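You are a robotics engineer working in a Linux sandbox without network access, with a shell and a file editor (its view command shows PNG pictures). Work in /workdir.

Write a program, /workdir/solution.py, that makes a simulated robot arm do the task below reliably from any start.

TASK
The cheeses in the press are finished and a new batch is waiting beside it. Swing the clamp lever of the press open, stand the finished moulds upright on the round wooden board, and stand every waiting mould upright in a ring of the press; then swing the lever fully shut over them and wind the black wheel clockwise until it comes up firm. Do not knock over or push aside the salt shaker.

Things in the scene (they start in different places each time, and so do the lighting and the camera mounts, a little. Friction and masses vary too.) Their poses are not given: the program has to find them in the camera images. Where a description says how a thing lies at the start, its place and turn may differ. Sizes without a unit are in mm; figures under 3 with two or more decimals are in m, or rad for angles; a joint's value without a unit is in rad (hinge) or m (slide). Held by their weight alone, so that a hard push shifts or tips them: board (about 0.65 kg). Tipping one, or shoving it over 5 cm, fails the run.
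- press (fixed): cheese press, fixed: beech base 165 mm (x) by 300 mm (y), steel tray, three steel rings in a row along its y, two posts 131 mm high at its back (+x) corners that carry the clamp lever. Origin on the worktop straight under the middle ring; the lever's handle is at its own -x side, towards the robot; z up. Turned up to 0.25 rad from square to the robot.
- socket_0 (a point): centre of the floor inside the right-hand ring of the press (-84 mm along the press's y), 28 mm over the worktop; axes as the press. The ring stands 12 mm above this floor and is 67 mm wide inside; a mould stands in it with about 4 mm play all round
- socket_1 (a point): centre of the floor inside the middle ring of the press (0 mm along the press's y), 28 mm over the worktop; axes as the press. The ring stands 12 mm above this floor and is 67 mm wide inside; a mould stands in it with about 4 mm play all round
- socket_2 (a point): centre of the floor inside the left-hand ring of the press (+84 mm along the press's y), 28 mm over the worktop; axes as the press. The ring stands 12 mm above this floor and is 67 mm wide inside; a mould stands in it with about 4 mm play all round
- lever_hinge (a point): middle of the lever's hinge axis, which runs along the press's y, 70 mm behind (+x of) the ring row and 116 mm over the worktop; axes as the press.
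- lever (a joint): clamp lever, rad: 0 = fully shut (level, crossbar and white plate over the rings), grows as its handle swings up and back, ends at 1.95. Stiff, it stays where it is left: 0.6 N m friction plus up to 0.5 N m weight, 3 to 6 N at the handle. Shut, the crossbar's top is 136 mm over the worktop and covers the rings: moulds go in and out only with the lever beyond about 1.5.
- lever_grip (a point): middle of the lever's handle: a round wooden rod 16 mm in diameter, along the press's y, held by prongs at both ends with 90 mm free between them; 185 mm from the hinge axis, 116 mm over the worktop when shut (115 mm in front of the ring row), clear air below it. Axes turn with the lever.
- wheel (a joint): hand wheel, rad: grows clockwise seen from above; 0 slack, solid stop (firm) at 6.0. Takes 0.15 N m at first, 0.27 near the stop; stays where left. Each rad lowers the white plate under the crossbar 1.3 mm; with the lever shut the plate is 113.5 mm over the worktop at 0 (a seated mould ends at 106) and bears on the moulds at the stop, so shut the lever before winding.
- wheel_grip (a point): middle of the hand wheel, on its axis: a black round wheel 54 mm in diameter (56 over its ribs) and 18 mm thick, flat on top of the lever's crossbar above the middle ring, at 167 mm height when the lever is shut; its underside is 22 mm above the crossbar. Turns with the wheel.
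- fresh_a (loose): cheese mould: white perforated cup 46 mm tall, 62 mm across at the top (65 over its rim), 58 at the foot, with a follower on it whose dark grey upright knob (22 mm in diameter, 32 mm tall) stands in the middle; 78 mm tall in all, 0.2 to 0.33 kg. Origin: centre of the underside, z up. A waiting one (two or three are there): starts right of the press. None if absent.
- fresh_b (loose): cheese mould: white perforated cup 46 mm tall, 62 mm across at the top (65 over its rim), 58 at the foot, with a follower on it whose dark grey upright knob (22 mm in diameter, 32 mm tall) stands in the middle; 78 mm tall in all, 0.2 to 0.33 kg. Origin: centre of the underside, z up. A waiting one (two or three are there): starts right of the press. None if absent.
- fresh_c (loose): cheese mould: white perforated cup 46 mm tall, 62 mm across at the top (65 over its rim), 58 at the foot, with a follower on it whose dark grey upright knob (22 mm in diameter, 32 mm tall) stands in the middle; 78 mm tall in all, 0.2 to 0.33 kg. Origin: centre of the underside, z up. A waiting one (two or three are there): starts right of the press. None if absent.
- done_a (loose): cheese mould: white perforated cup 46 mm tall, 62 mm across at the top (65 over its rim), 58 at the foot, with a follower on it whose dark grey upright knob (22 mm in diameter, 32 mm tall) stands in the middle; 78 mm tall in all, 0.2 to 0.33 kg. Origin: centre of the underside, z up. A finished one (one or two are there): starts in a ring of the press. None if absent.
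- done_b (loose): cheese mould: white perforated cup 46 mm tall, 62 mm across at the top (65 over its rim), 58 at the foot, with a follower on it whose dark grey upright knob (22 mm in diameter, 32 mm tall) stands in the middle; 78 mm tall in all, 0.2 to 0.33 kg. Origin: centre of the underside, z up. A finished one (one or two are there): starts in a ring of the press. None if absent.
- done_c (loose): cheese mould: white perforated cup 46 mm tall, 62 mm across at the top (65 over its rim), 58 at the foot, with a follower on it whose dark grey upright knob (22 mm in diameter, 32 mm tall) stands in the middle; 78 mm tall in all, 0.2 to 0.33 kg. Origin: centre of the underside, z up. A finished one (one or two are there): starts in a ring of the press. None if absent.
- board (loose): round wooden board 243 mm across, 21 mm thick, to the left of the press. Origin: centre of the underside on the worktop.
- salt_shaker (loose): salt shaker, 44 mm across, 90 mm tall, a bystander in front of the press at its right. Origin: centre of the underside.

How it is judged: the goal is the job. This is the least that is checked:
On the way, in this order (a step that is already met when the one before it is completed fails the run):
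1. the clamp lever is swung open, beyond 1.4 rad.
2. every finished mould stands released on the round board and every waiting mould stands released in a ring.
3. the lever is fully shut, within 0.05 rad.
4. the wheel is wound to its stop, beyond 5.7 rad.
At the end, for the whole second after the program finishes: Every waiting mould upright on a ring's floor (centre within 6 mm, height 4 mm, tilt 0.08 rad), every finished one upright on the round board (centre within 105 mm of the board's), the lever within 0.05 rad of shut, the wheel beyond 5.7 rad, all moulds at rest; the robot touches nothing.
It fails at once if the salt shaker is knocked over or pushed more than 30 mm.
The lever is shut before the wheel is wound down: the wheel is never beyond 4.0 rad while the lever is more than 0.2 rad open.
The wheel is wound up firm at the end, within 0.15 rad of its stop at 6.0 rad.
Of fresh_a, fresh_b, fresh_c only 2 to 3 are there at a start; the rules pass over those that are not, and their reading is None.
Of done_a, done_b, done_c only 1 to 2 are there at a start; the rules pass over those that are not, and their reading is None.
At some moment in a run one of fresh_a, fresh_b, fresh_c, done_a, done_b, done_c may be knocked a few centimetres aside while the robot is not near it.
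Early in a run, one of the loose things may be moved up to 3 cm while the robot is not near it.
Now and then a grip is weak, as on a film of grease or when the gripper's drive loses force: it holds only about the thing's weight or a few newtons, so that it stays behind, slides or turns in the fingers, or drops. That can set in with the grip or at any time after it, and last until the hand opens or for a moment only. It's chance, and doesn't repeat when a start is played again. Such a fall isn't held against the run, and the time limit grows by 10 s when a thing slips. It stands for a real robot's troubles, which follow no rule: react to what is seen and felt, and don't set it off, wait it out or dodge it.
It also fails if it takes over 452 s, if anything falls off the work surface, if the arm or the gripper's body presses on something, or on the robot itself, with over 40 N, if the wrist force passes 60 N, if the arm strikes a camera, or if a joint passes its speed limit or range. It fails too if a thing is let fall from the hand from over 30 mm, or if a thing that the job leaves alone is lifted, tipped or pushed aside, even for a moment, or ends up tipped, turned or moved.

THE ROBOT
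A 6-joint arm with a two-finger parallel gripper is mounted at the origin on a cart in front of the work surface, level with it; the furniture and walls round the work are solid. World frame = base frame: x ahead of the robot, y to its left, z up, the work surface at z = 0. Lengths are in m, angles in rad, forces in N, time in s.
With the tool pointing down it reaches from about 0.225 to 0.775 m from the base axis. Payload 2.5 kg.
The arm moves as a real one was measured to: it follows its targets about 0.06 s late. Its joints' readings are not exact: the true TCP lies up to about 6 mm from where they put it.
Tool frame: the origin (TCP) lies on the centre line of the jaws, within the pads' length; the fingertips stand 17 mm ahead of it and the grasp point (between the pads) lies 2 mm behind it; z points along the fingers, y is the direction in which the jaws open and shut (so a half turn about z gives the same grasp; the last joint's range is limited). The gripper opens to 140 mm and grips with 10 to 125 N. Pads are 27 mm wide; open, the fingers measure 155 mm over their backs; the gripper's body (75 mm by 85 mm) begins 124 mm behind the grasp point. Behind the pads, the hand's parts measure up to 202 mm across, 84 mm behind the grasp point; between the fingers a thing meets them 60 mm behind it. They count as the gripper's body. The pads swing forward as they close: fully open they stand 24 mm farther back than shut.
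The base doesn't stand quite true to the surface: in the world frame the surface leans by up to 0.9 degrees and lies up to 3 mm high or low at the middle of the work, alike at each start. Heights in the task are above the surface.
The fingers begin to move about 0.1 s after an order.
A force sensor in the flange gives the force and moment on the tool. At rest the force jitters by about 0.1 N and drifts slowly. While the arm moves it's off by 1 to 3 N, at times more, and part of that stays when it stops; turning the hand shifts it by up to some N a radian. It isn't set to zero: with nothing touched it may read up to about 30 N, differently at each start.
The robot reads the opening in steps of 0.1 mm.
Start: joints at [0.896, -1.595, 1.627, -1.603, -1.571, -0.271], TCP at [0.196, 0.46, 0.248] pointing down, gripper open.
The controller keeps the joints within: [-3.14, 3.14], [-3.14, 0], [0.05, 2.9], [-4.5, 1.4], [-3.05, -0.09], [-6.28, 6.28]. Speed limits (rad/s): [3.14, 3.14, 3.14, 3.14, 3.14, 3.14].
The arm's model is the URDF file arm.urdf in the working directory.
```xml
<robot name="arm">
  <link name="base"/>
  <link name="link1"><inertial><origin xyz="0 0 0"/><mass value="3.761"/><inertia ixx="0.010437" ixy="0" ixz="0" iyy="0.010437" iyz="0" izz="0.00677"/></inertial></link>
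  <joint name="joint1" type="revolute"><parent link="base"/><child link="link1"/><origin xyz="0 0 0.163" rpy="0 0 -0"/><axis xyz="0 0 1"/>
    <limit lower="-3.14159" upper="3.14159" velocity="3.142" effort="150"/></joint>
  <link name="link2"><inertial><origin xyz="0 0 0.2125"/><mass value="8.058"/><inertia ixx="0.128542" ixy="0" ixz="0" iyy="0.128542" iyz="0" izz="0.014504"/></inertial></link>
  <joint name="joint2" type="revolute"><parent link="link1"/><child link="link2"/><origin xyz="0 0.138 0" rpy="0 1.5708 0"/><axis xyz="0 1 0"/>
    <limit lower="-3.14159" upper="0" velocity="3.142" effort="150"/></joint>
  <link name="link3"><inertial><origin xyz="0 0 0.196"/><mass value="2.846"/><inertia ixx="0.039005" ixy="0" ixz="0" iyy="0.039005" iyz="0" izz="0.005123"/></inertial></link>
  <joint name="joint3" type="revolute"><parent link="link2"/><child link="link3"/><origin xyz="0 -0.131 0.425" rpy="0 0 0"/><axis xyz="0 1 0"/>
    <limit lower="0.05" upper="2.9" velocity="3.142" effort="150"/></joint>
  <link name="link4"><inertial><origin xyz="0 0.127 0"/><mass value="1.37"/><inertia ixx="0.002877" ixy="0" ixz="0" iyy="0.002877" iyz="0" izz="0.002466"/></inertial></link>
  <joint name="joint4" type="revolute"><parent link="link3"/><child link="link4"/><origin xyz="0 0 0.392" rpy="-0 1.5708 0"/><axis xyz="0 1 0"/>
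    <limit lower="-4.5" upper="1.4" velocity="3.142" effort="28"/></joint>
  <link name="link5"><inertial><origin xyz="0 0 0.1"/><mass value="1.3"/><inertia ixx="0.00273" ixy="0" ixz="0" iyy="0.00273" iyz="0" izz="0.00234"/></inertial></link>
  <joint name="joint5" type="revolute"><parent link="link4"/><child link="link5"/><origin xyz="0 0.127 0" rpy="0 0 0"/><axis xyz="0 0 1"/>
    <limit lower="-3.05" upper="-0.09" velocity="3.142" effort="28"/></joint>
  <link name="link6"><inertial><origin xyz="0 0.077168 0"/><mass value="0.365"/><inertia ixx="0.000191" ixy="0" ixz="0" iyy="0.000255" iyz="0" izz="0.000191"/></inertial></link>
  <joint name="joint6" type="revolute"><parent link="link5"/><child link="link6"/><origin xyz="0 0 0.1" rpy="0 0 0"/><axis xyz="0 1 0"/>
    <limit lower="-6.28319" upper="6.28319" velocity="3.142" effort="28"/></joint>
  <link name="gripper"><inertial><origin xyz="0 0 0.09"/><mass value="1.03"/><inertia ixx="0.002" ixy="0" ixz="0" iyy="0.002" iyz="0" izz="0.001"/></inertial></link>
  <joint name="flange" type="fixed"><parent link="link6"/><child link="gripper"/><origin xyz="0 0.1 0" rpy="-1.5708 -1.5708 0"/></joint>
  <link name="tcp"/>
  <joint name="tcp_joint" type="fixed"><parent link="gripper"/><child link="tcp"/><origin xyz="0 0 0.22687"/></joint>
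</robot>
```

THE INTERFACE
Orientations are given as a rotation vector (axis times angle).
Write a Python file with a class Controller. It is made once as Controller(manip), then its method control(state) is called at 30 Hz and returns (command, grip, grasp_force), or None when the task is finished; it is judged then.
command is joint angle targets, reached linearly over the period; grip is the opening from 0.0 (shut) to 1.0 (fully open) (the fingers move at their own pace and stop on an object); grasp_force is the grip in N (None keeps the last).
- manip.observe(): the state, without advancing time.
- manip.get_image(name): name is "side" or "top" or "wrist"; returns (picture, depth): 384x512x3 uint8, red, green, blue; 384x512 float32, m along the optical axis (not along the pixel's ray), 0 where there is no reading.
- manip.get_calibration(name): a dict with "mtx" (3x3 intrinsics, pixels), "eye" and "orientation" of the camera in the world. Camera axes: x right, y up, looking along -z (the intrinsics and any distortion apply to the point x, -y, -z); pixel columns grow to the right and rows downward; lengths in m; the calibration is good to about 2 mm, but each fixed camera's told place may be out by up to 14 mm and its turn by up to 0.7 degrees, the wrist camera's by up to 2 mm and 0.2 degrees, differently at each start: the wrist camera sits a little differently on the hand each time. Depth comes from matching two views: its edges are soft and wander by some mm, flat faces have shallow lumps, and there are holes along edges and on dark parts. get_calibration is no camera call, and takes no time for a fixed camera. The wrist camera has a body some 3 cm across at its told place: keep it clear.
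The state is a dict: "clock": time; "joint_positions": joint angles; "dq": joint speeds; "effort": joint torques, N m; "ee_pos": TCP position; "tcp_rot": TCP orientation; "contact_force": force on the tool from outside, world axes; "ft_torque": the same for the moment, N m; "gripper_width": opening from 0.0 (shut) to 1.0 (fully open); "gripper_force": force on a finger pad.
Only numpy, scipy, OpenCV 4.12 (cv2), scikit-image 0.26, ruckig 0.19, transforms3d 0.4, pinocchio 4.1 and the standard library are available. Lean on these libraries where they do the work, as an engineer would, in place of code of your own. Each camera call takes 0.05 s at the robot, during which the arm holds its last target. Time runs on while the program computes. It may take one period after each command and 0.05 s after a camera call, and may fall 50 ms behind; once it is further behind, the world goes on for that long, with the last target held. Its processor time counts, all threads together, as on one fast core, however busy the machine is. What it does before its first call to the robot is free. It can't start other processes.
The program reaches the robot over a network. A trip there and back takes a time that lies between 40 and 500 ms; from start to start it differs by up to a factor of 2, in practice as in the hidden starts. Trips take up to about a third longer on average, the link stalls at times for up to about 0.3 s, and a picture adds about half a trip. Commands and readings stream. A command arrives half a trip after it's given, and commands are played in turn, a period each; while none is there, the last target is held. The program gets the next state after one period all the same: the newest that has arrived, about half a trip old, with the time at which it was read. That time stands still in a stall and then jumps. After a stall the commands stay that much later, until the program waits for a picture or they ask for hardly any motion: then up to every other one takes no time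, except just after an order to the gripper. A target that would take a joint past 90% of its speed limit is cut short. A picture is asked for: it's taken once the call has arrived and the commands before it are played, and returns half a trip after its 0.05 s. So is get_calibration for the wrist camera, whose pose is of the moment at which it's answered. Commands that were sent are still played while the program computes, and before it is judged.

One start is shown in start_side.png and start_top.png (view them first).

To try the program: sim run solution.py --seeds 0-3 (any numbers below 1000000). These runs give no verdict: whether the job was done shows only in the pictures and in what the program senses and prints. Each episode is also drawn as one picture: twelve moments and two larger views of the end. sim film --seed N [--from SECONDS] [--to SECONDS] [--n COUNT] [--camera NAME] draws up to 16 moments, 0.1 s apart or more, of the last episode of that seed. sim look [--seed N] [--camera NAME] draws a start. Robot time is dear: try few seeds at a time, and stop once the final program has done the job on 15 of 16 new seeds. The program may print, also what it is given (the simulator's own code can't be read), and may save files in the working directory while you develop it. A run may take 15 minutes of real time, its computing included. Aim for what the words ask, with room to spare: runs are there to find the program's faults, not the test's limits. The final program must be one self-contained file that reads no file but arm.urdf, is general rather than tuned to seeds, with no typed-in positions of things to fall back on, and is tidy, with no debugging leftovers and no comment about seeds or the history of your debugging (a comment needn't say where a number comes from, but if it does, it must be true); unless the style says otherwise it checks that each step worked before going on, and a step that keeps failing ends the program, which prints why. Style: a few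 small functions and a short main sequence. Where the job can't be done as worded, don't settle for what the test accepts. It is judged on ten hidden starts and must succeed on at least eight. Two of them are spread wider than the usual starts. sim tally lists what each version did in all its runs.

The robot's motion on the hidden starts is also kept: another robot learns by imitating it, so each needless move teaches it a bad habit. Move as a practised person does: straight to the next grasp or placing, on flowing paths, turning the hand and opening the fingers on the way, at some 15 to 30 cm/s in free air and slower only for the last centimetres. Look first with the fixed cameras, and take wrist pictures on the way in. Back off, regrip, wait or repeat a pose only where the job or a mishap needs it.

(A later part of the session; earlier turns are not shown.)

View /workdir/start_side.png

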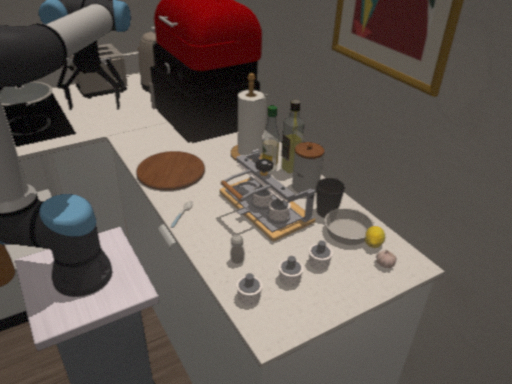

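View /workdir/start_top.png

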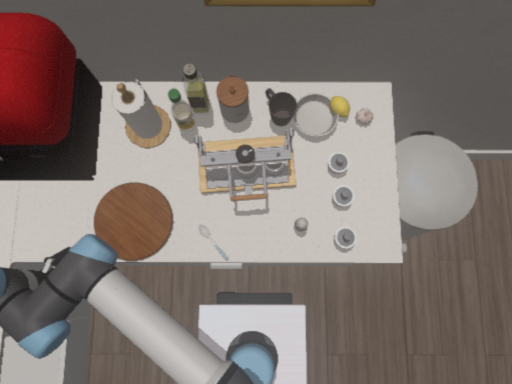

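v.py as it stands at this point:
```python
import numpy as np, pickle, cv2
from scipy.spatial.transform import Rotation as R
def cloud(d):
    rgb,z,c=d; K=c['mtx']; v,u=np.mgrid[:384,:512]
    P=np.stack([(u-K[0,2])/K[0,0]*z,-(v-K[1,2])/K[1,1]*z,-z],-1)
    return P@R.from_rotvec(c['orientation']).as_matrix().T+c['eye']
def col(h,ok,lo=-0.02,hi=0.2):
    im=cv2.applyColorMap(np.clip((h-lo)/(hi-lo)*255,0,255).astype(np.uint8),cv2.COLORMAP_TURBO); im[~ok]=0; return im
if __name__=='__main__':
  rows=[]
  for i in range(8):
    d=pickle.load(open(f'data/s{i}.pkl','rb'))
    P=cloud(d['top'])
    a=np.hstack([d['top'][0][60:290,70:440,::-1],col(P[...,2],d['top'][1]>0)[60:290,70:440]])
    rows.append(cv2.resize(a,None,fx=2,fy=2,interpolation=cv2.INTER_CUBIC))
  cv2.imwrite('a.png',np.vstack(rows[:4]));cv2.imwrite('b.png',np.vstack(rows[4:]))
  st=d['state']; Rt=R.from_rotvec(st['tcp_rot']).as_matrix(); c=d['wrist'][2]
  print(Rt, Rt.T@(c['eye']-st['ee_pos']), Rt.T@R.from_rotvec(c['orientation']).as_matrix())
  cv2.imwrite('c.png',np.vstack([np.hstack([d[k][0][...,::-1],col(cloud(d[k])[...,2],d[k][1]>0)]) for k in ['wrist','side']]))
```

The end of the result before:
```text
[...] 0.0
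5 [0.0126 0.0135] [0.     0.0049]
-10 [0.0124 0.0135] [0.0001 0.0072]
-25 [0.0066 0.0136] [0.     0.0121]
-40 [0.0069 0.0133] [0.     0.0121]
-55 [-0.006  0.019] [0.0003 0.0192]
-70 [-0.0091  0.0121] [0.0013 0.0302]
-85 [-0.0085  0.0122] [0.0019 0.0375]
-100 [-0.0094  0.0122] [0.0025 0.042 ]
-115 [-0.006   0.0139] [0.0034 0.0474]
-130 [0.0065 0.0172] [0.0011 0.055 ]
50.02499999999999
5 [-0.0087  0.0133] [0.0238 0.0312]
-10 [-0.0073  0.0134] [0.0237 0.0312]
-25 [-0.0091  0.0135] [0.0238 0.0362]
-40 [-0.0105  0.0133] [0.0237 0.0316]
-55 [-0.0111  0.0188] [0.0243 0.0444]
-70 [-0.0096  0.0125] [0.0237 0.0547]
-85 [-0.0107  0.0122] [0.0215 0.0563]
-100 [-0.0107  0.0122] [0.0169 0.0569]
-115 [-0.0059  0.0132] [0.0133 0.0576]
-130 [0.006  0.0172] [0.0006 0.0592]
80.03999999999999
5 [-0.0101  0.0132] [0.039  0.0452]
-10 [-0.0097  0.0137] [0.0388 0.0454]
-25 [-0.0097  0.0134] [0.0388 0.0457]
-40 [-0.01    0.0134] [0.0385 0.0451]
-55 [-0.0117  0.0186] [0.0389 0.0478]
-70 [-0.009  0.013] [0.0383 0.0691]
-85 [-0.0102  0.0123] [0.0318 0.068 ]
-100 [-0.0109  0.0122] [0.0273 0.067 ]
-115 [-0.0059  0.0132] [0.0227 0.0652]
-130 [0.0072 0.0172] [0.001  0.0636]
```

```bash
cd /workdir; cat > solution.py <<'E'
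"""Unload and reload a cheese press, shut its lever and wind its wheel firm.

All planning is in the press's frame (origin on the worktop under the middle ring).
The top camera gives the layout; a wrist picture on the way in to each grasp or placing
gives the last millimetres. Things are located by fitting their shapes to the depth.
Steps that move the arm are generators that yield one command per control period.
"""
from dataclasses import dataclass

import cv2
import numpy as np
import pinocchio as pin
from scipy import ndimage
from scipy.optimize import least_squares, linear_sum_assignment
from scipy.spatial import cKDTree

cv2.setNumThreads(1)

DT = 1 / 30
UP = np.array([0.0, 0.0, 1.0])
REACH, STROKE = 0.775, 0.140
FAST, BRISK, SLOW = 0.28, 0.16, 0.05            # hand speeds
TURN_RATE = 1.6
CELL = 0.004                                    # cell size of plan views

RINGS = np.array([[0.0, y, 0.028] for y in (-0.084, 0.0, 0.084)])
HINGE = np.array([0.070, 0.0, 0.116])
LEVER_LENGTH, HANDLE_WIDTH = 0.185, 0.016
LEVER_OPEN, LEVER_CLEAR, LEVER_SHUT = 1.72, 1.6, 0.025
WHEEL = np.array([0.0, 0.0, 0.167])
WHEEL_WIDTH, WHEEL_STOP, FIRM_TORQUE = 0.055, 6.0, 0.45
BOARD_RADIUS, BOARD_TOP = 0.1215, 0.021
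KNOB_WIDTH, KNOB_GRIP, KNOB_OPENING = 0.022, 0.073, 0.050
CUP_WIDTH, CUP_GRIP, CUP_OPENING = 0.061, 0.024, 0.090
HOVER = 0.165                                   # TCP height: fingertips clear seated moulds


class Failure(Exception):
    """A step that keeps failing."""


# ---------------------------------------------------------------- geometry

def norm(v):
    return np.sqrt(np.einsum("...i,...i", v, v))


def wrap(angle):
    return (angle + np.pi) % (2 * np.pi) - np.pi


def transform(position=(0, 0, 0), rotvec=(0, 0, 0)):
    return pin.SE3(pin.exp3(np.array(rotvec, float)), np.array(position, float))


def outof(frame, points):
    return points @ frame.rotation.T + frame.translation


def into(frame, points):
    return (points - frame.translation) @ frame.rotation


def lean_to(axis):
    """The level rotation vector that turns 'up' into axis."""
    side = np.cross(UP, axis)
    return side * np.arctan2(norm(side), axis[2]) / max(norm(side), 1e-9)


def pose(position, yaw, lean=(0, 0)):
    """Hand pose: TCP position, turn about the vertical, lean away from pointing down."""
    return np.r_[position, yaw, lean[0], lean[1]]


def tool_frame(hand):
    return (transform(hand[:3], (*hand[4:], 0)) * transform(rotvec=hand[3] * UP)
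            * transform(rotvec=(np.pi, 0, 0)))


def hand_pose(tool, near_yaw):
    lean = lean_to(-tool.rotation[:, 2])
    x = pin.exp3(-lean) @ tool.rotation[:, 0]
    return pose(tool.translation, near_yaw + wrap(np.arctan2(x[1], x[0]) - near_yaw), lean)


def backed(hand, distance):
    """The pose drawn back along the fingers."""
    return np.r_[hand[:3] - distance * tool_frame(hand).rotation[:, 2], hand[3:]]


def at_height(hand, z):
    return np.r_[hand[:2], z, hand[3:]]


def lattice(xs, ys, zs):
    return np.stack(np.meshgrid(xs, ys, zs), -1).reshape(-1, 3)


def circle(radius, z, count=24):
    a = np.linspace(0, 2 * np.pi, count, endpoint=False)
    return np.c_[radius * np.cos(a), radius * np.sin(a), np.full(count, z)]


# ---------------------------------------------------------------- shapes (signed distances)

def solid(*faces):
    """Distance to a solid, from the distances to its mutually square faces."""
    faces = np.array(faces)
    return np.sqrt((np.maximum(faces, 0) ** 2).sum(0)) + np.minimum(faces.max(0), 0)


def mould_distance(points):
    r, z = np.hypot(points[:, 0], points[:, 1]), points[:, 2]
    return np.min([solid(r - 0.029 - z / 23, -z, z - 0.046),              # cup
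                   solid(r - 0.0325, abs(z - 0.0445) - 0.0015),           # rim
                   solid(r - 0.026, abs(z - 0.040) - 0.009),              # follower
                   solid(r - 0.011, abs(z - 0.060) - 0.018)], 0)          # knob


def press_distance(points, lever):
    x, y, z = points[:, 0], abs(points[:, 1]), points[:, 2]
    ring = np.hypot(x, np.minimum(y, abs(y - RINGS[2, 1])))
    u, _, w = (into(transform(HINGE, (0, lever, 0)), points) + HINGE).T
    return np.min([solid(abs(x - 0.0125) - 0.0825, y - 0.150, z - 0.024),        # base
                   solid(abs(x) - 0.055, y - 0.130, z - 0.028),                  # tray
                   solid(abs(ring - 0.0345) - 0.001, z - 0.040),                 # rings
                   solid(abs(x - 0.070) - 0.012, abs(y - 0.139) - 0.006, z - 0.131),  # posts
                   solid(abs(u) - 0.015, y - 0.130, abs(w - 0.128) - 0.008),     # crossbar
                   solid(abs(u) - 0.020, y - 0.115, abs(w - 0.116) - 0.003),     # plate
                   solid(np.hypot(u, y) - 0.027, abs(w - WHEEL[2]) - 0.009),     # wheel
                   solid(np.hypot(y - 0.128, w - 0.124) - 0.005, abs(u - 0.035) - 0.035),  # arms
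                   solid(np.hypot(y - 0.050, w - 0.123) - 0.005, abs(u + 0.060) - 0.055),  # prongs
                   solid(np.hypot(u + 0.115, w - 0.116) - 0.008, y - 0.052)], 0)  # handle


def handle_position(lever):
    return HINGE + LEVER_LENGTH * np.array([-np.cos(lever), 0, np.sin(lever)])


def hand_outline(opening):
    """Points on the fingers, their links, the body and the camera, in the tool frame."""
    pad, link = opening / 2 + 0.007, 0.042 + 0.4 * opening
    return np.vstack([
        lattice([-0.013, 0.013], [-pad, pad], np.linspace(-0.05, 0.015, 6)),
        lattice([-0.019, 0.019], np.linspace(-link, link, 7), np.linspace(-0.13, -0.07, 4)),
        lattice([-0.04, 0, 0.04], [-0.04, 0, 0.04], np.linspace(-0.28, -0.13, 7)),
        lattice([0.085], [0, 0.03], [-0.22, -0.19])])


CUP_SKIN = np.vstack([circle(0.026, z) for z in (0.005, 0.024, 0.043)])
KNOB_SKIN = np.vstack([circle(0.006, z, 12) for z in (0.062, 0.072)])


# ---------------------------------------------------------------- perception

class View:
    """One picture, and its trustworthy depth readings as points."""

    def __init__(self, picture, intrinsics, camera):
        self.rgb, self.depth = picture
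        self.intrinsics, self.camera = intrinsics, camera
        depth = cv2.medianBlur(self.depth, 3)
        step = cv2.morphologyEx(depth, cv2.MORPH_GRADIENT, np.ones((3, 3), np.uint8))
        rows, cols = np.nonzero((self.depth > 0) & (depth > 0) & (step < 0.018 + 0.008 * depth))
        self.points = camera.translation + self.rays(rows, cols) * depth[rows, cols, None]
        self.steep = step[rows, cols] > 0.009 * depth[rows, cols]
        self.noise = 0.001 + 0.0012 * camera.translation[2]
        self.depth = depth

    def rays(self, rows, cols):
        (fx, _, cx), (_, fy, cy), _ = self.intrinsics
        return np.c_[(cols - cx) / fx, (cy - rows) / fy, -np.ones(len(rows))] @ self.camera.rotation.T

    def project(self, points):
        """Pixel rows and columns of points, and their depths."""
        (fx, _, cx), (_, fy, cy), _ = self.intrinsics
        x, y, z = into(self.camera, points).T
        return np.array([cy + fy * y / z, cx - fx * x / z]), -z

    def keep(self, mask):
        self.points, self.steep = self.points[mask], self.steep[mask]

    def rebase(self, frame):
        self.camera, self.points = frame.inverse() * self.camera, into(frame, self.points)

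    def sees_through(self, points):
        """The share of points that the picture shows to be thin air."""
        pixels, depth = self.project(points)
        return np.mean(ndimage.map_coordinates(self.depth, pixels, order=0) > depth + 2 * self.noise)


def thinned(points, count):
    return points[np.linspace(0, len(points) - 1, min(count, len(points))).astype(int)]


def fit(distance, points, start, gates):
    """Parameters that bring distance(parameters, points) to zero, within narrowing gates."""
    for gate in gates:
        near = points[abs(distance(start, points)) < gate]
        if len(near) > 3 * len(start):
            start = least_squares(distance, start, args=(near,), loss="soft_l1", f_scale=gate / 4,
                                  x_scale=np.r_[1, 1, 1, [10] * (len(start) - 3)],
                                  ftol=1e-3, gtol=None, max_nfev=8).x
    return start


def best_match(layers):
    """(score, xy) of the best place in plan for stencils laid over their sets of points."""
    every = np.vstack([points for points, _ in layers])[:, :2]
    corner = every.min(0)
    size = ((every.max(0) - corner) / CELL).astype(int) + 2
    score = 0
    for points, stencil in layers:
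        plan = np.zeros(size, np.float32)
        plan[tuple(np.round((points[:, :2] - corner) / CELL).astype(int).T)] = 1
        score = score + cv2.filter2D(plan, -1, np.float32(stencil), borderType=cv2.BORDER_CONSTANT)
    return score.max(), corner + CELL * np.array(np.unravel_index(score.argmax(), size))


def layer(points, low, high):
    return points[(points[:, 2] > low) & (points[:, 2] < high)]


def clusters(points):
    """Groups of points that hang together in plan."""
    if not len(points):
        return []
    cells = tuple(((points[:, :2] - points[:, :2].min(0)) / (1.5 * CELL)).astype(int).T)
    plan = np.zeros(np.max(cells, 1) + 1, bool)
    plan[cells] = True
    labels = ndimage.label(ndimage.binary_fill_holes(plan), np.ones((3, 3)))[0][cells]
    return [points[labels == i] for i in np.nonzero(np.bincount(labels) > 80)[0]]


def find_worktop(points):
    """A frame that lies in the worktop."""
    points = thinned(layer(points, -0.04, 0.04), 4000)
    design = np.c_[points[:, :2], np.ones(len(points))]
    plane = np.array([0, 0, np.percentile(points[:, 2], 35)])
    for gate in (0.012, 0.008, 0.005, 0.005):
        near = abs(design @ plane - points[:, 2]) < gate
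        plane = np.linalg.lstsq(design[near], points[near, 2], rcond=None)[0]
    return transform(plane[2] * UP, (plane[1], -plane[0], 0))


def find_press(points):
    """Rough frame of the press: a low oblong with a bar high above it."""
    bare, low, high = layer(points, -0.01, 0.01), layer(points, 0.015, 0.045), layer(points, 0.115, 0.21)
    x, y = np.mgrid[-50:51, -50:51] * CELL
    matches = []
    for yaw in np.linspace(-0.32, 0.32, 5):
        u, v = x * np.cos(yaw) + y * np.sin(yaw), abs(y * np.cos(yaw) - x * np.sin(yaw))
        base = 1.0 * (abs(u - 0.0125) < 0.0825) * (v < 0.15)
        around = 1.0 * (abs(u) < 0.10) * (v < 0.18)
        bar = (3.0 * (abs(u) < 0.02) - (abs(u) < 0.06)) * (v < 0.13)
        matches.append((*best_match([(bare, -base), (low, 2 * base - around), (high, bar)]), yaw))
    _, xy, yaw = max(matches, key=lambda match: match[0])
    return transform((*xy, 0), yaw * UP)


def find_lever(points):
    """Rough angle of the lever from its handle, or None if that is out of sight."""
    x, y, z = (points - HINGE).T
    angles = np.arctan2(z, -x)[(abs(y) < 0.05) & (abs(np.hypot(x, z) - LEVER_LENGTH) < 0.016)]
    counts, edges = np.histogram(angles, 21, (-0.1, 2.0))
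    if counts.max() < 20:
        return None
    return np.median(angles[abs(angles - edges[counts.argmax()] - 0.05) < 0.15])


def fit_press(view, lever, gates):
    """The press's frame, relative to the present one, and the lever's angle."""
    def distance(x, points):
        local = into(transform(x[:3], x[3:6]), points)
        return np.minimum(press_distance(local, x[6]), local[:, 2])

    x, y, z = view.points.T
    near = (abs(x) < 0.17) & (abs(y) < 0.21) & (z > -0.03)
    detail = view.steep | (z > 0.1)
    points = np.vstack([thinned(view.points[near & detail], 1600), thinned(view.points[near & ~detail], 800)])
    best = fit(distance, points, np.r_[np.zeros(6), lever], gates)
    return transform(best[:3], best[3:6]), best[6]


def find_board(points):
    """Centre of the board's top, or None if too little of it shows."""
    points = points[points[:, 1] > 0.16]
    top = layer(points, BOARD_TOP - 0.007, BOARD_TOP + 0.007)
    if len(top) < 500:
        return None
    disc = 1.0 * (np.hypot(*np.mgrid[-32:33, -32:33]) * CELL < BOARD_RADIUS)
    score, xy = best_match([(top, disc), (layer(points, -1, 0.008), -disc)])
    if score < 0.3 * disc.sum():
        return None
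    return np.r_[xy, np.median(top[norm(top[:, :2] - xy) < 0.09, 2])]


def fit_mould(view, points, start):
    """Frame of the mould that fits points, searched from start; None if the picture denies it."""
    middle = transform(0.04 * UP)

    def placed(x):
        return start * middle * transform(x[:3], (*x[3:], 0)) * middle.inverse()

    best = placed(fit(lambda x, p: mould_distance(into(placed(x), p)), thinned(points, 500),
                      np.zeros(5), (0.025, 4 * view.noise)))
    gaps = abs(mould_distance(into(best, points)))
    on, near = np.sum(gaps < 2 * view.noise), np.sum(gaps < 0.012)
    if (on > max(80, 0.8 * near) and view.sees_through(outof(best, CUP_SKIN)) < 0.15
            and view.sees_through(outof(best, KNOB_SKIN)) < 0.3):
        return best
    return None


def mould_guesses(points, toppled):
    """Frames to start a fit from: upright under the highest points, then on its side."""
    peak = points[points[:, 2].argmax()]
    knob = points[(points[:, 2] > peak[2] - 0.008) & (norm(points - peak) < 0.025)]
    yield transform(knob.mean(0) - 0.077 * UP)
    if toppled:
        centre = np.r_[points[:, :2].mean(0), peak[2] - 0.032]
        outermost = points[norm(points[:, :2] - centre[:2]).argmax()]
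        for axis in (knob.mean(0) - centre, (outermost - centre) * (1, 1, 0), *circle(1, 0, 4)):
            yield transform(centre - 0.03 * axis / norm(axis), lean_to(axis))


def find_moulds(view, points, toppled):
    """Frames of the moulds among loose points."""
    found, groups = [], clusters(points)
    while groups:
        group = groups.pop()
        if not 0.052 < group[:, 2].max() < 0.14 or np.ptp(group[:, :2], axis=0).max() < 0.048:
            continue
        for guess in mould_guesses(group, toppled):
            frame = fit_mould(view, group, guess)
            if frame is not None:
                found.append(frame)
                groups += clusters(group[mould_distance(into(frame, group)) > 0.008])
                break
    return found


def read_wheel(view):
    """Centre of the wheel from its bright hub, and its angle from the white mark."""
    offsets = np.moveaxis(np.mgrid[-60:61, -60:61], 0, -1) * 0.0005
    face = np.c_[offsets.reshape(-1, 2), np.full(121 ** 2, WHEEL[2] + 0.010)]
    grey = cv2.cvtColor(view.rgb, cv2.COLOR_RGB2GRAY).astype(np.float32)
    shade = np.log(5 + ndimage.map_coordinates(grey, view.project(face)[0], order=1)).reshape(121, 121)
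    radius = norm(offsets)
    bright = np.clip(shade - np.percentile(shade[radius < 0.022], 40), 0, 0.8)
    stencil = np.float32(2 * (radius < 0.009) - (radius < 0.013))
    score = cv2.filter2D(bright, -1, stencil) * (radius < 0.008)
    hub = offsets.reshape(-1, 2)[score.argmax()]
    spokes = np.stack([circle(r, WHEEL[2] + 0.009, 360) for r in np.linspace(0.013, 0.021, 5)]) + (*hub, 0)
    shade = ndimage.map_coordinates(grey, view.project(spokes.reshape(-1, 3))[0], order=1)
    mark = ndimage.gaussian_filter1d(shade.reshape(5, 360).mean(0), 3, mode="wrap").argmax()
    return np.r_[hub, WHEEL[2]], WHEEL_STOP / 2 + wrap(-np.radians(mark) - WHEEL_STOP / 2)


# ---------------------------------------------------------------- the arm

class Arm:
    """Smooth hand motion in the press's frame, the gripper and the wrist camera."""

    def __init__(self, manip):
        self.model = pin.buildModelFromUrdf("arm.urdf")
        self.data, self.tcp = self.model.createData(), self.model.getFrameId("tcp")
        self.manip, self.state = manip, manip.observe()
        self.joints = np.array(self.state["joint_positions"])
        self.opening, self.squeeze = STROKE, 20.0
        self.frame = transform()
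        self.hand = hand_pose(self.tool(self.joints), 0)
        calibration = manip.get_calibration("wrist")
        self.intrinsics = calibration["mtx"]
        self.mount = self.tool(self.joints).inverse() * transform(calibration["eye"], calibration["orientation"])

    @property
    def width(self):
        return self.state["gripper_width"] * STROKE

    def tool(self, joints):
        pin.framesForwardKinematics(self.model, self.data, joints)
        return self.frame.inverse() * self.data.oMf[self.tcp]

    def rebase(self, frame):
        self.frame = self.frame * frame
        self.hand = hand_pose(self.tool(self.joints), self.hand[3])

    def solve(self, hand):
        """Joint angles for a hand pose, near the present ones; None if it is out of reach."""
        goal, joints = tool_frame(hand), self.joints.copy()
        joints[5] -= hand[3] - self.hand[3]
        for _ in range(30):
            error = pin.log6(self.tool(joints).inverse() * goal).vector
            if norm(error) < 1e-5:
                inside = (joints > self.model.lowerPositionLimit + 0.1) & (joints < self.model.upperPositionLimit - 0.1)
                return joints if inside.all() else None
            step = np.linalg.solve(pin.computeFrameJacobian(self.model, self.data, joints, self.tcp), error)
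            joints += step * min(1, 0.5 / norm(step))
        return None

    def command(self, hand):
        joints = self.solve(hand)
        if joints is None:
            raise Failure(f"the hand cannot reach {hand.round(3)} in the press's frame")
        self.joints, self.hand = joints, hand
        return joints, self.opening / STROKE, self.squeeze

    def move(self, *legs, stop=lambda: False):
        """Flow through legs of (pose, speed) with rounded corners. False if stop() cut it short."""
        corners = np.array([self.hand] + [hand for hand, _ in legs])
        steps, speeds = np.diff(corners, axis=0), np.array([speed for _, speed in legs])
        lengths = np.maximum(norm(steps[:, :3]), norm(steps[:, 3:]) * FAST / TURN_RATE)
        times = np.r_[0, np.cumsum(lengths / speeds + 1e-6)]
        window = np.hanning(15)[1:-1]
        ticks = np.arange(2 - len(window), times[-1] / DT + len(window)) * DT
        path = np.array([np.convolve(np.interp(ticks, times, c), window / window.sum(), "valid")
                         for c in corners.T]).T
        for hand in path:
            if stop():
                step = hand - self.hand
                for share in (0.8, 0.6, 0.4, 0.2):
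                    yield self.command(self.hand + share * step)
                return False
            yield self.command(hand)
        return True

    def hold(self, seconds):
        for _ in range(round(seconds / DT)):
            yield self.command(self.hand)

    def grip(self, width, force):
        """Shut the fingers; True if they come to rest on something of that width."""
        self.opening, self.squeeze = 0.0, force
        since, last = self.state["clock"], self.width
        for _ in range(round(3 / DT)):
            yield self.command(self.hand)
            if abs(self.width - last) > 0.0006:
                since, last = self.state["clock"], self.width
            elif self.state["clock"] > since + 0.06 and self.width < width + 0.006:
                break
        return not self.lost(width)

    def release(self, opening):
        """Open the fingers, and wait until they are felt to part."""
        self.opening, parted = opening, min(self.width + 0.004, opening - 0.002)
        for _ in range(round(3 / DT)):
            yield self.command(self.hand)
            if self.width > parted:
                return
        raise Failure("the fingers do not open")

    def lost(self, width):
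        return abs(self.width - width) > 0.006

    def pushed(self, limit):
        """A test for the force on the hand having changed by over limit from now."""
        rest = np.array(self.state["contact_force"])
        return lambda: norm(self.state["contact_force"] - rest) > limit

    def look(self):
        """A wrist picture, without the points on the hand itself."""
        yield from self.hold(2 * DT)
        picture = self.manip.get_image("wrist")
        self.state = self.manip.observe()
        tool = self.tool(self.joints)
        view = View(picture, self.intrinsics, tool * self.mount)
        x, y, z = into(tool, view.points).T
        fingers = (z < 0.020) & (abs(x) < 0.022) & (abs(abs(y) - self.width / 2 - 0.007) < 0.011)
        view.keep(~fingers & ~((z < -0.02) & (abs(x) < 0.045) & (abs(y) < 0.11)))
        return view


# ---------------------------------------------------------------- the scene

@dataclass(eq=False)
class Mould:
    frame: pin.SE3
    finished: bool
    tries: int = 0

    @property
    def foot(self):
        return self.frame.translation.copy()

    @property
    def axis(self):
        return self.frame.rotation[:, 2].copy()

    @property
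    def tilt(self):
        return norm(lean_to(self.axis))


class Scene:
    """What is known of the press, the board, the moulds and the bystanders."""

    def __init__(self, arm):
        self.arm, self.moulds = arm, []
        calibration = arm.manip.get_calibration("top")
        self.top = calibration["mtx"], transform(calibration["eye"], calibration["orientation"])
        view = self.overview()
        view.keep((view.points[:, 0] > 0.2) & (norm(view.points[:, :2]) < REACH + 0.15))
        self.rebase(view, find_worktop(view.points))
        self.rebase(view, find_press(view.points))
        self.lever = find_lever(view.points)
        if self.lever is None:
            raise Failure("the press and its lever are not to be seen")
        self.see_press(view, rough=True)
        self.top = view.intrinsics, view.camera
        self.board = find_board(view.points)
        loose = self.loose(view)
        self.moulds = [Mould(frame, False) for frame in find_moulds(view, loose[loose[:, 1] < 0], False)
                       if abs(frame.translation[2]) < 0.012 and frame.rotation[2, 2] > 0.9]
        if self.board is None or not self.moulds:
            raise Failure("the board or the waiting moulds are not to be seen")
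        self.clutter = self.unexplained(loose[(abs(loose[:, 0] + 0.02) > 0.12) | (abs(loose[:, 1]) > 0.16)])

    def overview(self):
        return View(self.arm.manip.get_image("top"), *self.top)

    def rebase(self, view, frame):
        view.rebase(frame)
        self.arm.rebase(frame)

    def loose(self, view):
        """The points that stand out above the worktop, the board and the press."""
        points = layer(view.points, 0.031, 0.5)
        near = (abs(points[:, 0]) < 0.2) & (abs(points[:, 1]) < 0.16)
        near[near] = press_distance(points[near], self.lever) < 0.004 + view.noise
        return points[~near]

    def unexplained(self, points):
        for mould in self.moulds:
            points = points[mould_distance(into(mould.frame, points)) > 0.015]
        return points

    def see_press(self, view, rough=False):
        """Correct the press's frame, and the lever's angle if the lever shows."""
        frame, self.lever = fit_press(view, self.lever, (0.04, 0.015, 0.005) if rough else (0.012, 0.004))
        self.rebase(view, frame)

    def see_lever(self, view):
        angle = find_lever(view.points)
        if angle is not None:
            self.lever = angle
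        self.see_press(view, rough=True)

    def see_board(self, view):
        board = find_board(view.points[norm(view.points - self.board) < 0.22])
        if board is not None:
            self.board = board

    def see_moulds(self, view, centre, radius, held=None):
        """Update the moulds that the view shows around centre, and return them."""
        points = self.loose(view)
        points = points[norm(points[:, :2] - centre[:2]) < radius]
        if held is not None:
            points = layer(points, 0, 0.14)
            points = points[mould_distance(into(held.frame, points)) > 0.008]
        frames = find_moulds(view, points, True)
        known = [m for m in self.moulds if m is not held]
        shifts = np.array([[norm(f.translation - m.foot) for m in known] for f in frames])
        seen = []
        for i, j in zip(*linear_sum_assignment(np.sqrt(shifts.reshape(len(frames), len(known))))):
            known[j].frame = frames[i]
            seen.append(known[j])
        return seen

    def see_finished(self, view):
        """Take note of the moulds that stand in the rings."""
        cups = layer(view.points, 0.05, 0.082)
        counts = [np.sum(norm(cups[:, :2] - ring[:2]) < 0.036) for ring in RINGS]
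        self.moulds += [Mould(transform(ring), True) for ring, count in zip(RINGS, counts) if count > 150]

    def is_home(self, mould):
        if mould.finished:
            offset, play = mould.foot - self.board, 0.088
        else:
            offset, play = min(mould.foot - RINGS, key=norm), 0.009
        return norm(offset[:2]) < play and abs(offset[2]) < 0.006 and mould.tilt < 0.14

    def next_mould(self):
        """The mould to move next: those in the way of the rings first, then the nearest."""
        astray = [m for m in self.moulds if not self.is_home(m)]
        return min(astray, default=None, key=lambda m: (
            not m.finished, norm(m.foot - RINGS).min() > 0.07, norm(m.foot[:2] - self.arm.hand[:2])))

    def destination(self, mould):
        """A free ring, or a free spot near the middle of the board; None if there is none."""
        others = [m for m in self.moulds if m is not mould]
        to_come = sum(m.finished == mould.finished and not self.is_home(m) for m in others)

        def free(spots, room):
            return [s for s in spots if all(norm((m.foot + 0.03 * m.axis - s)[:2]) > room for m in others)]

        if mould.finished:
            spots = self.board + np.vstack([circle(r, 0) for r in (0, 0.02, 0.042, 0.06, 0.075)])
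            best = self.board + (0.042 * min(to_come, 1), 0, 0)
            return min(free(spots, 0.08), key=lambda s: norm(s - best), default=None)
        rings = free(RINGS, 0.066)
        return rings[min(to_come, len(rings) - 1)] if rings else None

    def obstacles(self, mould):
        skins = [outof(m.frame, np.vstack([circle(0.032, 0.046), circle(0.029, 0), circle(0.011, 0.078)]))
                 for m in self.moulds if m is not mould]
        return np.vstack([self.clutter, *skins])

    def roomiest(self, grasps, opening, mould):
        """The first grasp in reach that leaves the hand ample room, or else the one with most."""
        obstacles = self.obstacles(mould)
        tree = cKDTree(obstacles[norm(obstacles[:, :2] - grasps[0][:2]) < 0.3])
        best, most = None, 0.001
        for hand in grasps:
            outline = np.vstack([outof(tool_frame(backed(hand, d)), hand_outline(opening)) for d in (0, 0.06)])
            room = min(press_distance(outline, self.lever).min(),
                       tree.query(outline, distance_upper_bound=0.03)[0].min() - 0.003)
            if room > most and self.arm.solve(hand) is not None and self.arm.solve(backed(hand, 0.1)) is not None:
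                best, most = hand, room
            if most > 0.012:
                break
        if best is None:
            raise Failure("the hand has no way to get at a mould")
        return best

    def carry_height(self, mould, corners):
        """How high the mould's foot must ride to clear everything along a way."""
        way = np.vstack([np.linspace(a[:2], b[:2], 30) for a, b in zip(corners, corners[1:])])
        obstacles = layer(self.obstacles(mould), 0.04, 0.14)
        near = cKDTree(way).query(obstacles[:, :2], distance_upper_bound=0.1)[0] < 0.062
        return obstacles[near, 2].max(initial=0.05) + 0.025


# ---------------------------------------------------------------- steps

def route(start, end):
    """Poses that lead from start to end in front of the press's posts and open lever."""
    shares = []
    for gate in (-0.21, 0.21):
        share = np.clip((gate - start[1]) / (end[1] - start[1] + 1e-9), 0, 1)
        if abs(end[1] - start[1]) > 0.1 and start[0] + share * (end[0] - start[0]) > 0.012:
            shares.append(share)
    return [np.r_[0, (start + share * (end - start))[1:]] for share in sorted(shares)] + [end]


def travel(arm, goal):
    """Take the empty hand off whatever it is at and over to goal."""
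    if arm.hand[2] > 0.25 and arm.hand[0] > 0.02 and abs(arm.hand[1]) < 0.05:       # at the open lever
        clear = backed(arm.hand, 0.045)
        turned = pose((0, goal[1] / 2, clear[2] - 0.02), (arm.hand[3] + goal[3]) / 2)
        legs = [(clear, BRISK), (turned, FAST)]
    else:
        clear = backed(arm.hand, 0.035 * (arm.hand[2] < HOVER - 0.01))
        legs = [(clear, BRISK), (at_height(clear, max(clear[2], min(goal[2], HOVER) - 0.015)), FAST)]
    yield from arm.move(*legs, *[(hand, FAST) for hand in route(legs[-1][0], goal)])


def handle_grasp(lever):
    """The hand on the handle. It leans so that a pad's face drives the lever all the way."""
    lean = np.interp(lever, (0, LEVER_OPEN), (0.5, 0.15))
    return pose(handle_position(lever), np.pi / 2, (0, -lean))


def swing_lever(arm, scene, goal, *way_in):
    """Grip the handle, take it round to goal and let go. True if nothing was felt to go wrong."""
    grasp = handle_grasp(scene.lever)
    arm.opening = KNOB_OPENING
    yield from arm.move(*way_in, (backed(grasp, 0.05), FAST), (backed(grasp, 0.012), BRISK), (grasp, SLOW))
    swung = yield from arm.grip(HANDLE_WIDTH, 15)
    if swung:
        jammed = arm.pushed(35)
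        angles = np.linspace(scene.lever, goal, 30)[1:]
        swung = yield from arm.move(*[(handle_grasp(a), SLOW if goal <= a < 0.08 else BRISK) for a in angles],
                                    stop=lambda: jammed() or arm.width < HANDLE_WIDTH / 2)
        swung = swung and not arm.lost(HANDLE_WIDTH)
        scene.lever = np.arctan2(arm.hand[2] - HINGE[2], HINGE[0] - arm.hand[0])
    yield from arm.release(KNOB_OPENING)
    return swung


def refind_lever(arm, scene):
    """After a mishap: back off to where the lever's whole swing is in view."""
    lookout = pose((-0.05, 0, 0.37), np.pi / 2, (0, -0.15))
    clear = backed(arm.hand, 0.05)
    yield from arm.move((clear, BRISK), (at_height(clear, max(clear[2], 0.34)), FAST), (lookout, FAST))
    scene.see_lever((yield from arm.look()))


def open_lever(arm, scene):
    arm.opening = KNOB_OPENING
    yield from arm.move((backed(handle_grasp(scene.lever), 0.10), FAST))
    view = yield from arm.look()
    scene.see_press(view, rough=True)
    scene.see_finished(view)
    for _ in range(4):
        if (yield from swing_lever(arm, scene, LEVER_OPEN)):
            return
        print("The lever did not follow the hand; looking again.")
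        yield from refind_lever(arm, scene)
        if scene.lever > LEVER_CLEAR:
            return
    raise Failure("the lever will not open")


def knob_grasp(scene, mould):
    lean = lean_to(mould.axis) * (mould.tilt > 0.1)
    grasps = [pose(mould.foot + KNOB_GRIP * mould.axis, np.pi + turn, lean)
              for turn in sorted(np.linspace(-1.5, 1.5, 11), key=abs)]
    return scene.roomiest(grasps, KNOB_OPENING, mould)


def approach(arm, scene, mould):
    """Come over the mould and measure it; search more widely if it is not where it was."""
    arm.opening = KNOB_OPENING
    for _ in range(3):
        at_press = abs(mould.foot[1]) < 0.15 and mould.foot[0] > -0.07
        if mould.tilt < 0.7:
            grasp = knob_grasp(scene, mould)
            above = backed(grasp, HOVER - grasp[2])
        else:
            above = pose((min(mould.foot[0], 0), mould.foot[1], HOVER + 0.03), np.pi)
        yield from travel(arm, above)
        view = yield from arm.look()
        if at_press:
            scene.see_press(view)
        if mould in scene.see_moulds(view, mould.foot, 0.13):
            return
        yield from search(arm, scene, mould)
    raise Failure("a mould cannot be made out from close by")


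def search(arm, scene, mould):
    """Look for a stray mould from higher up, then with the top camera and the arm drawn aside."""
    print("A mould is not where it was; looking for it.")
    yield from travel(arm, pose((min(mould.foot[0], -0.02), mould.foot[1], 0.30), np.pi))
    if mould in scene.see_moulds((yield from arm.look()), mould.foot, 0.25):
        return
    for side in (1, -1):
        yield from travel(arm, pose((-0.25, 0.35 * side, 0.30), np.pi))
        if mould in scene.see_moulds(scene.overview(), mould.foot, 0.6):
            return
    raise Failure("a mould is nowhere to be seen")


def take(arm, grasp, width, force):
    """Go in and grip. True if the fingers hold something of that width."""
    arrived = yield from arm.move((backed(grasp, 0.045), BRISK), (backed(grasp, 0.012), BRISK), (grasp, SLOW),
                                  stop=arm.pushed(15))
    return arrived and (yield from arm.grip(width, force))


def placing(arm, mould, spot, yaw):
    """The hand pose that stands the held mould on spot."""
    upright = transform(spot, -lean_to(mould.axis) * (mould.tilt > 0.05)) * transform(-mould.foot)
    turn = transform(spot, (yaw - arm.hand[3]) * UP) * transform(-spot)
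    return hand_pose(turn * upright * tool_frame(arm.hand), yaw)


def carry(arm, scene, mould, spot):
    """Lift the held mould over to spot. Returns the picture taken there, or None if it was lost."""
    in_hand = tool_frame(arm.hand).inverse() * mould.frame
    start, end = arm.hand, placing(arm, mould, spot, np.pi)
    corners = route(start, end)
    height = max(scene.carry_height(mould, [start, *corners]) + KNOB_GRIP, start[2] + 0.03)
    yield from arm.move((at_height(start, start[2] + 0.012), 1.5 * SLOW), (at_height(start, height), FAST),
                        *[(at_height(c, height), FAST) for c in corners], stop=lambda: arm.lost(KNOB_WIDTH))
    view = yield from arm.look()
    expected = tool_frame(arm.hand) * in_hand
    points = view.points[norm(view.points - outof(expected, 0.045 * UP)) < 0.05]
    frame = None if arm.lost(KNOB_WIDTH) else fit_mould(view, points, expected)
    if frame is not None:
        mould.frame = frame
        return view
    print("A mould slipped from the fingers.")
    arm.opening = KNOB_OPENING
    mould.frame = transform((*(0.3 * start[:2] + 0.7 * arm.hand[:2]), 0))
    if mould not in scene.see_moulds(view, mould.foot, 0.25):
        yield from search(arm, scene, mould)
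    return None


def set_down(arm, mould, spot):
    in_hand = tool_frame(arm.hand).inverse() * mould.frame
    end = placing(arm, mould, spot, arm.hand[3])
    over = at_height(end, arm.hand[2] - 0.02 * (norm(end[:2] - arm.hand[:2]) < 0.012))
    yield from arm.move((over, BRISK), (at_height(end, end[2] + 0.018), BRISK), (end, SLOW), stop=arm.pushed(15))
    mould.frame = tool_frame(arm.hand) * in_hand
    yield from arm.release(KNOB_OPENING)


def transfer(arm, scene, mould):
    """One try at taking a mould to where it belongs."""
    if not (yield from take(arm, knob_grasp(scene, mould), KNOB_WIDTH, 22)):
        print("The fingers missed a mould's knob.")
        return
    origin, spot = mould.foot, scene.destination(mould)
    if spot is None:
        raise Failure("there is no free place for a mould")
    view = yield from carry(arm, scene, mould, spot)
    if view is None:
        return
    if mould.finished:
        scene.see_board(view)
    else:
        in_hand = tool_frame(arm.hand).inverse() * mould.frame
        scene.see_press(view)
        mould.frame = tool_frame(arm.hand) * in_hand
    scene.see_moulds(view, spot, 0.14, held=mould)
    spot = scene.destination(mould)
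    if spot is None or norm(spot[:2] - mould.foot[:2]) > 0.05:
        spot = origin if spot is None else spot
        if (yield from carry(arm, scene, mould, spot)) is None:
            return
    yield from set_down(arm, mould, spot)


def inspect(arm, scene):
    """Check the rings and the board on the way up to the lever."""
    yield from travel(arm, pose((0, RINGS[0, 1] / 3, 0.22), np.pi))
    view = yield from arm.look()
    scene.see_press(view)
    seen = scene.see_moulds(view, RINGS[1], 0.14)
    view = scene.overview()
    scene.see_board(view)
    seen += scene.see_moulds(view, scene.board, 0.17)
    for mould in scene.moulds:
        if mould not in seen:
            yield from approach(arm, scene, mould)


def swap_moulds(arm, scene):
    while (mould := scene.next_mould()) is not None:
        mould.tries += 1
        if mould.tries > 6:
            raise Failure("a mould will not get to its place")
        yield from approach(arm, scene, mould)
        if not scene.is_home(mould):
            yield from transfer(arm, scene, mould)
        if scene.next_mould() is None:
            yield from inspect(arm, scene)


def look_at_wheel(arm, scene, yaw, *way):
    yield from arm.move(*way, (pose(WHEEL + 0.06 * UP, yaw), FAST))
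    view = yield from arm.look()
    scene.see_press(view)
    return read_wheel(view)


def shut_lever(arm, scene):
    """Shut the lever, and return the wheel's centre and angle as seen from over it."""
    front = pose((0, 0, 0.33), 0.65 * np.pi)
    way_in = [(hand, FAST) for hand in route(arm.hand, front)]
    for _ in range(4):
        if (yield from swing_lever(arm, scene, 0.0, *way_in)):
            arm.opening = WHEEL_WIDTH + 0.03
            clear = backed(arm.hand, 0.04)
            wheel = yield from look_at_wheel(arm, scene, np.pi / 2, (clear, BRISK),
                                             (pose((-0.10, 0, 0.22), np.pi / 2, clear[4:] / 2), FAST))
            if scene.lever < LEVER_SHUT:
                return wheel
            way_in = [(backed(handle_grasp(scene.lever), 0.11), FAST)]
        else:
            yield from refind_lever(arm, scene)
            way_in = []
        print("The lever is not shut yet.")
    raise Failure("the lever will not shut")


def wind_wheel(arm, scene, centre, angle):
    for _ in range(5):
        remaining = WHEEL_STOP - angle
        yaw = arm.hand[3] + max(0, arm.joints[5] + remaining - 5.7)
        firm = False
        if (yield from take(arm, pose(centre + 0.004 * UP, yaw), WHEEL_WIDTH, 25)):
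            slack, jammed = arm.state["ft_torque"][2], lambda: arm.lost(WHEEL_WIDTH)

            def is_firm():
                return arm.state["ft_torque"][2] - slack > FIRM_TORQUE

            yield from arm.move((pose(arm.hand[:3], yaw - max(0, remaining - 0.1)), FAST),
                                (pose(arm.hand[:3], yaw - remaining - 0.25), SLOW),
                                stop=lambda: is_firm() or jammed())
            firm = is_firm()
        yield from arm.release(WHEEL_WIDTH + 0.03)
        centre, angle = yield from look_at_wheel(arm, scene, arm.hand[3])
        if angle > WHEEL_STOP - (0.08 if firm else 0.04):
            return
        print(f"The wheel is only at {angle:.2f} rad; gripping it again.")
    raise Failure("the wheel will not come up firm")


def job(arm):
    try:
        scene = Scene(arm)
        yield from open_lever(arm, scene)
        yield from swap_moulds(arm, scene)
        wheel = yield from shut_lever(arm, scene)
        yield from wind_wheel(arm, scene, *wheel)
        print("Done: moulds swapped, lever shut, wheel firm.")
    except Failure as failure:
        print(f"Stopped: {failure}.")


class Controller:
    def __init__(self, manip):
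        self.arm = Arm(manip)
        self.commands = job(self.arm)

    def control(self, state):
        self.arm.state = state
        return next(self.commands, None)
E
cat > t5.py <<'E'
import os; os.environ['OPENBLAS_NUM_THREADS']='1'
from solution import *
import pickle,time
np.set_printoptions(suppress=True,precision=4,linewidth=160)
class M:
    def __init__(s,d): s.d=d
    def observe(s): return s.d['state']
    def get_image(s,n): return s.d[n][:2]
    def get_calibration(s,n): return s.d[n][2]
def run(g):
    try:
        while 1: next(g)
    except StopIteration as e: return e.value
for i in range(8):
    d=pickle.load(open(f'data/s{i}.pkl','rb')); a=Arm(M(d)); t=time.time(); s=Scene(a)
    print(i,round(time.time()-t,2),a.frame.translation,pin.log3(a.frame.rotation),round(s.lever,3),s.board,[(m.foot,round(m.tilt,2).item()) for m in s.moulds])
    if i<2:
        L=pickle.load(open('data/e_%s.pkl'%['2318435','2218484'][i],'rb'))[1]
        for j,l in enumerate(L):
            d['wrist']=l;d['state']=l[3];a.joints=l[3]['joint_positions'];a.rebase(transform())
            t=time.time();v=run(a.look());t1=time.time()
            if j<5:
                s.see_press(v,j==0); t2=time.time()
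                if j==0: s.see_finished(v); print([m.foot for m in s.moulds if m.finished])
                print('  ',np.array([t1-t,t2-t1]),a.frame.translation,pin.log3(a.frame.rotation),round(s.lever,3),'hub',outof(a.frame*transform(HINGE,(0,s.lever,0)),np.array([0,0,.178])-HINGE),read_wheel(v))
            else:
                ms=s.see_moulds(v,a.hand,.13);print('  ',round(time.time()-t1,3),[(outof(a.frame,m.foot+m.axis*.078),m.axis) for m in ms])
E
python t5.py
```

```text
0 0.26 [ 0.5787 -0.0317 -0.0006] [-0.0048 -0.012  -0.2523] 0.015 [-0.1984  0.3161  0.0194] [(array([ 0.0616, -0.2221,  0.0003]), 0.06), (array([-0.014 , -0.3888, -0.0006]), 0.02), (array([-0.1503, -0.3302,  0.0002]), 0.04)]
[array([0.   , 0.   , 0.028]), array([0.   , 0.084, 0.028])]
   [0.023  0.0773] [ 0.5728 -0.0313  0.0033] [-0.0121 -0.0118 -0.2355] 0.037 hub [ 0.5733 -0.0294  0.1839] (array([ 0.0035, -0.001 ,  0.167 ]), np.float64(0.8203047484373336))
   [0.0196 0.0371] [ 0.5726 -0.0315  0.0034] [-0.0082 -0.0123 -0.2287] 0.038 hub [ 0.5729 -0.0304  0.184 ] (array([ 0.0015, -0.001 ,  0.167 ]), np.float64(0.8552113334772216))
   [0.0213 0.0325] [ 0.5732 -0.0315  0.0033] [-0.0117 -0.0156 -0.2314] 0.038 hub [ 0.573  -0.0296  0.184 ] (array([ 0.0025, -0.001 ,  0.167 ]), np.float64(0.8028514559173914))
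   [0.0157 0.0311] [ 0.5718 -0.0302  0.0033] [-0.0051 -0.0165 -0.2322] 0.038 hub [ 0.5713 -0.0295  0.1839] (array([ 0.0015, -0.001 ,  0.167 ]), np.float64(0.8028514559173914))
   [0.0171 0.0271] [ 0.5726 -0.0305  0.0034] [-0.0081 -0.0193 -0.2328] 0.037 hub [ 0.5716 -0.0292  0.184 ] (array([0.003 , 0.0005, 0.167 ]), np.float64(0.8377580409572793))
   0.01 [(array([ 0.3448, -0.3154,  0.0797]), array([0.0057, 0.0022, 1.    ]))]
   0.01 [(array([ 0.3457, -0.3154,  0.0795]), array([0.0112, 0.0032, 0.9999]))]
   0.009 [(array([ 0.3443, -0.3154,  0.0794]), array([0.0054, 0.0018, 1.    ]))]
1 0.21 [ 0.5531  0.0721 -0.0042] [ 0.0021 -0.0116  0.2144] 0.053 [-0.0884  0.324   0.0186] [(array([-0.1456, -0.3774, -0.0007]), 0.04), (array([-0.1634, -0.2217, -0.0017]), 0.07)]
[array([ 0.   , -0.084,  0.028]), array([0.   , 0.084, 0.028])]
   [0.0174 0.0589] [0.5637 0.054  0.0006] [-0.0159 -0.0128  0.2339] 0.071 hub [0.5656 0.0577 0.1835] (array([ 0.0075, -0.0025,  0.167 ]), np.float64(0.3490658503988655))
   [0.0151 0.0309] [0.5632 0.0539 0.0016] [-0.0116 -0.0131  0.2318] 0.074 hub [0.5653 0.0568 0.1847] (array([ 0.004 , -0.0025,  0.167 ]), np.float64(0.3665191429188095))
   [0.0181 0.0474] [0.5658 0.0522 0.0017] [-0.012  -0.0155  0.2325] 0.073 hub [0.5673 0.0552 0.1846] (array([ 0.006 , -0.0005,  0.167 ]), np.float64(0.3665191429188095))
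   [0.0147 0.0402] [0.5644 0.0542 0.0016] [-0.0094 -0.0135  0.2305] 0.074 hub [0.5665 0.0567 0.1846] (array([0.003 , 0.0015, 0.167 ]), np.float64(0.3665191429188095))
   [0.0184 0.0419] [0.5663 0.0541 0.0016] [-0.0103 -0.0157  0.2322] 0.073 hub [0.5679 0.0567 0.1846] (array([0.005 , 0.0015, 0.167 ]), np.float64(0.3490658503988655))
   0.017 [(array([ 0.4504, -0.2029,  0.0793]), array([0.0033, 0.0046, 1.    ]))]
   0.012 [(array([ 0.4519, -0.2022,  0.0794]), array([0.0094, 0.0037, 0.9999]))]
   0.01 [(array([ 0.4497, -0.2004,  0.0793]), array([0.0066, 0.0004, 1.    ]))]
2 0.16 [0.5642 0.0136 0.0048] [ 0.0007 -0.0185 -0.2107] 0.092 [-0.1653  0.328   0.0178] [(array([ 0.1256, -0.2927, -0.0012]), 0.04), (array([-0.0175, -0.4173, -0.0003]), 0.04)]
3 0.17 [ 0.5438 -0.0087  0.0044] [-0.0146 -0.0095  0.0245] 0.081 [-0.1188  0.3641  0.0189] [(array([-0.0757, -0.3387, -0.0004]), 0.01), (array([-0.1944, -0.259 , -0.0021]), 0.01)]
4 0.17 [ 0.5595 -0.0168 -0.0145] [-0.0033 -0.0094 -0.2183] 0.071 [-0.193   0.316   0.0184] [(array([ 0.0414, -0.2897, -0.0011]), 0.02), (array([-0.092 , -0.3217, -0.0026]), 0.05)]
5 0.17 [ 0.5769  0.0429 -0.0123] [-0.0039 -0.016  -0.1137] 0.037 [-0.1865  0.296   0.0184] [(array([ 0.0152, -0.3493, -0.0011]), 0.12), (array([-0.0538, -0.4185, -0.0008]), 0.04)]
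6 0.18 [0.5635 0.0089 0.0047] [-0.0107 -0.0148 -0.0526] 0.09 [-0.1804  0.324   0.0176] [(array([ 0.0344, -0.3024,  0.0004]), 0.02), (array([-0.0943, -0.214 , -0.001 ]), 0.04), (array([-0.1976, -0.3849, -0.0004]), 0.06)]
7 0.16 [0.5887 0.0229 0.0016] [-0.0022 -0.0285 -0.1313] 0.04 [-0.1531  0.304   0.0188] [(array([ 0.0374, -0.3959, -0.0013]), 0.03), (array([-0.0611, -0.2963, -0.0019]), 0.07), (array([-0.179 , -0.446 ,  0.0008]), 0.04)]
```

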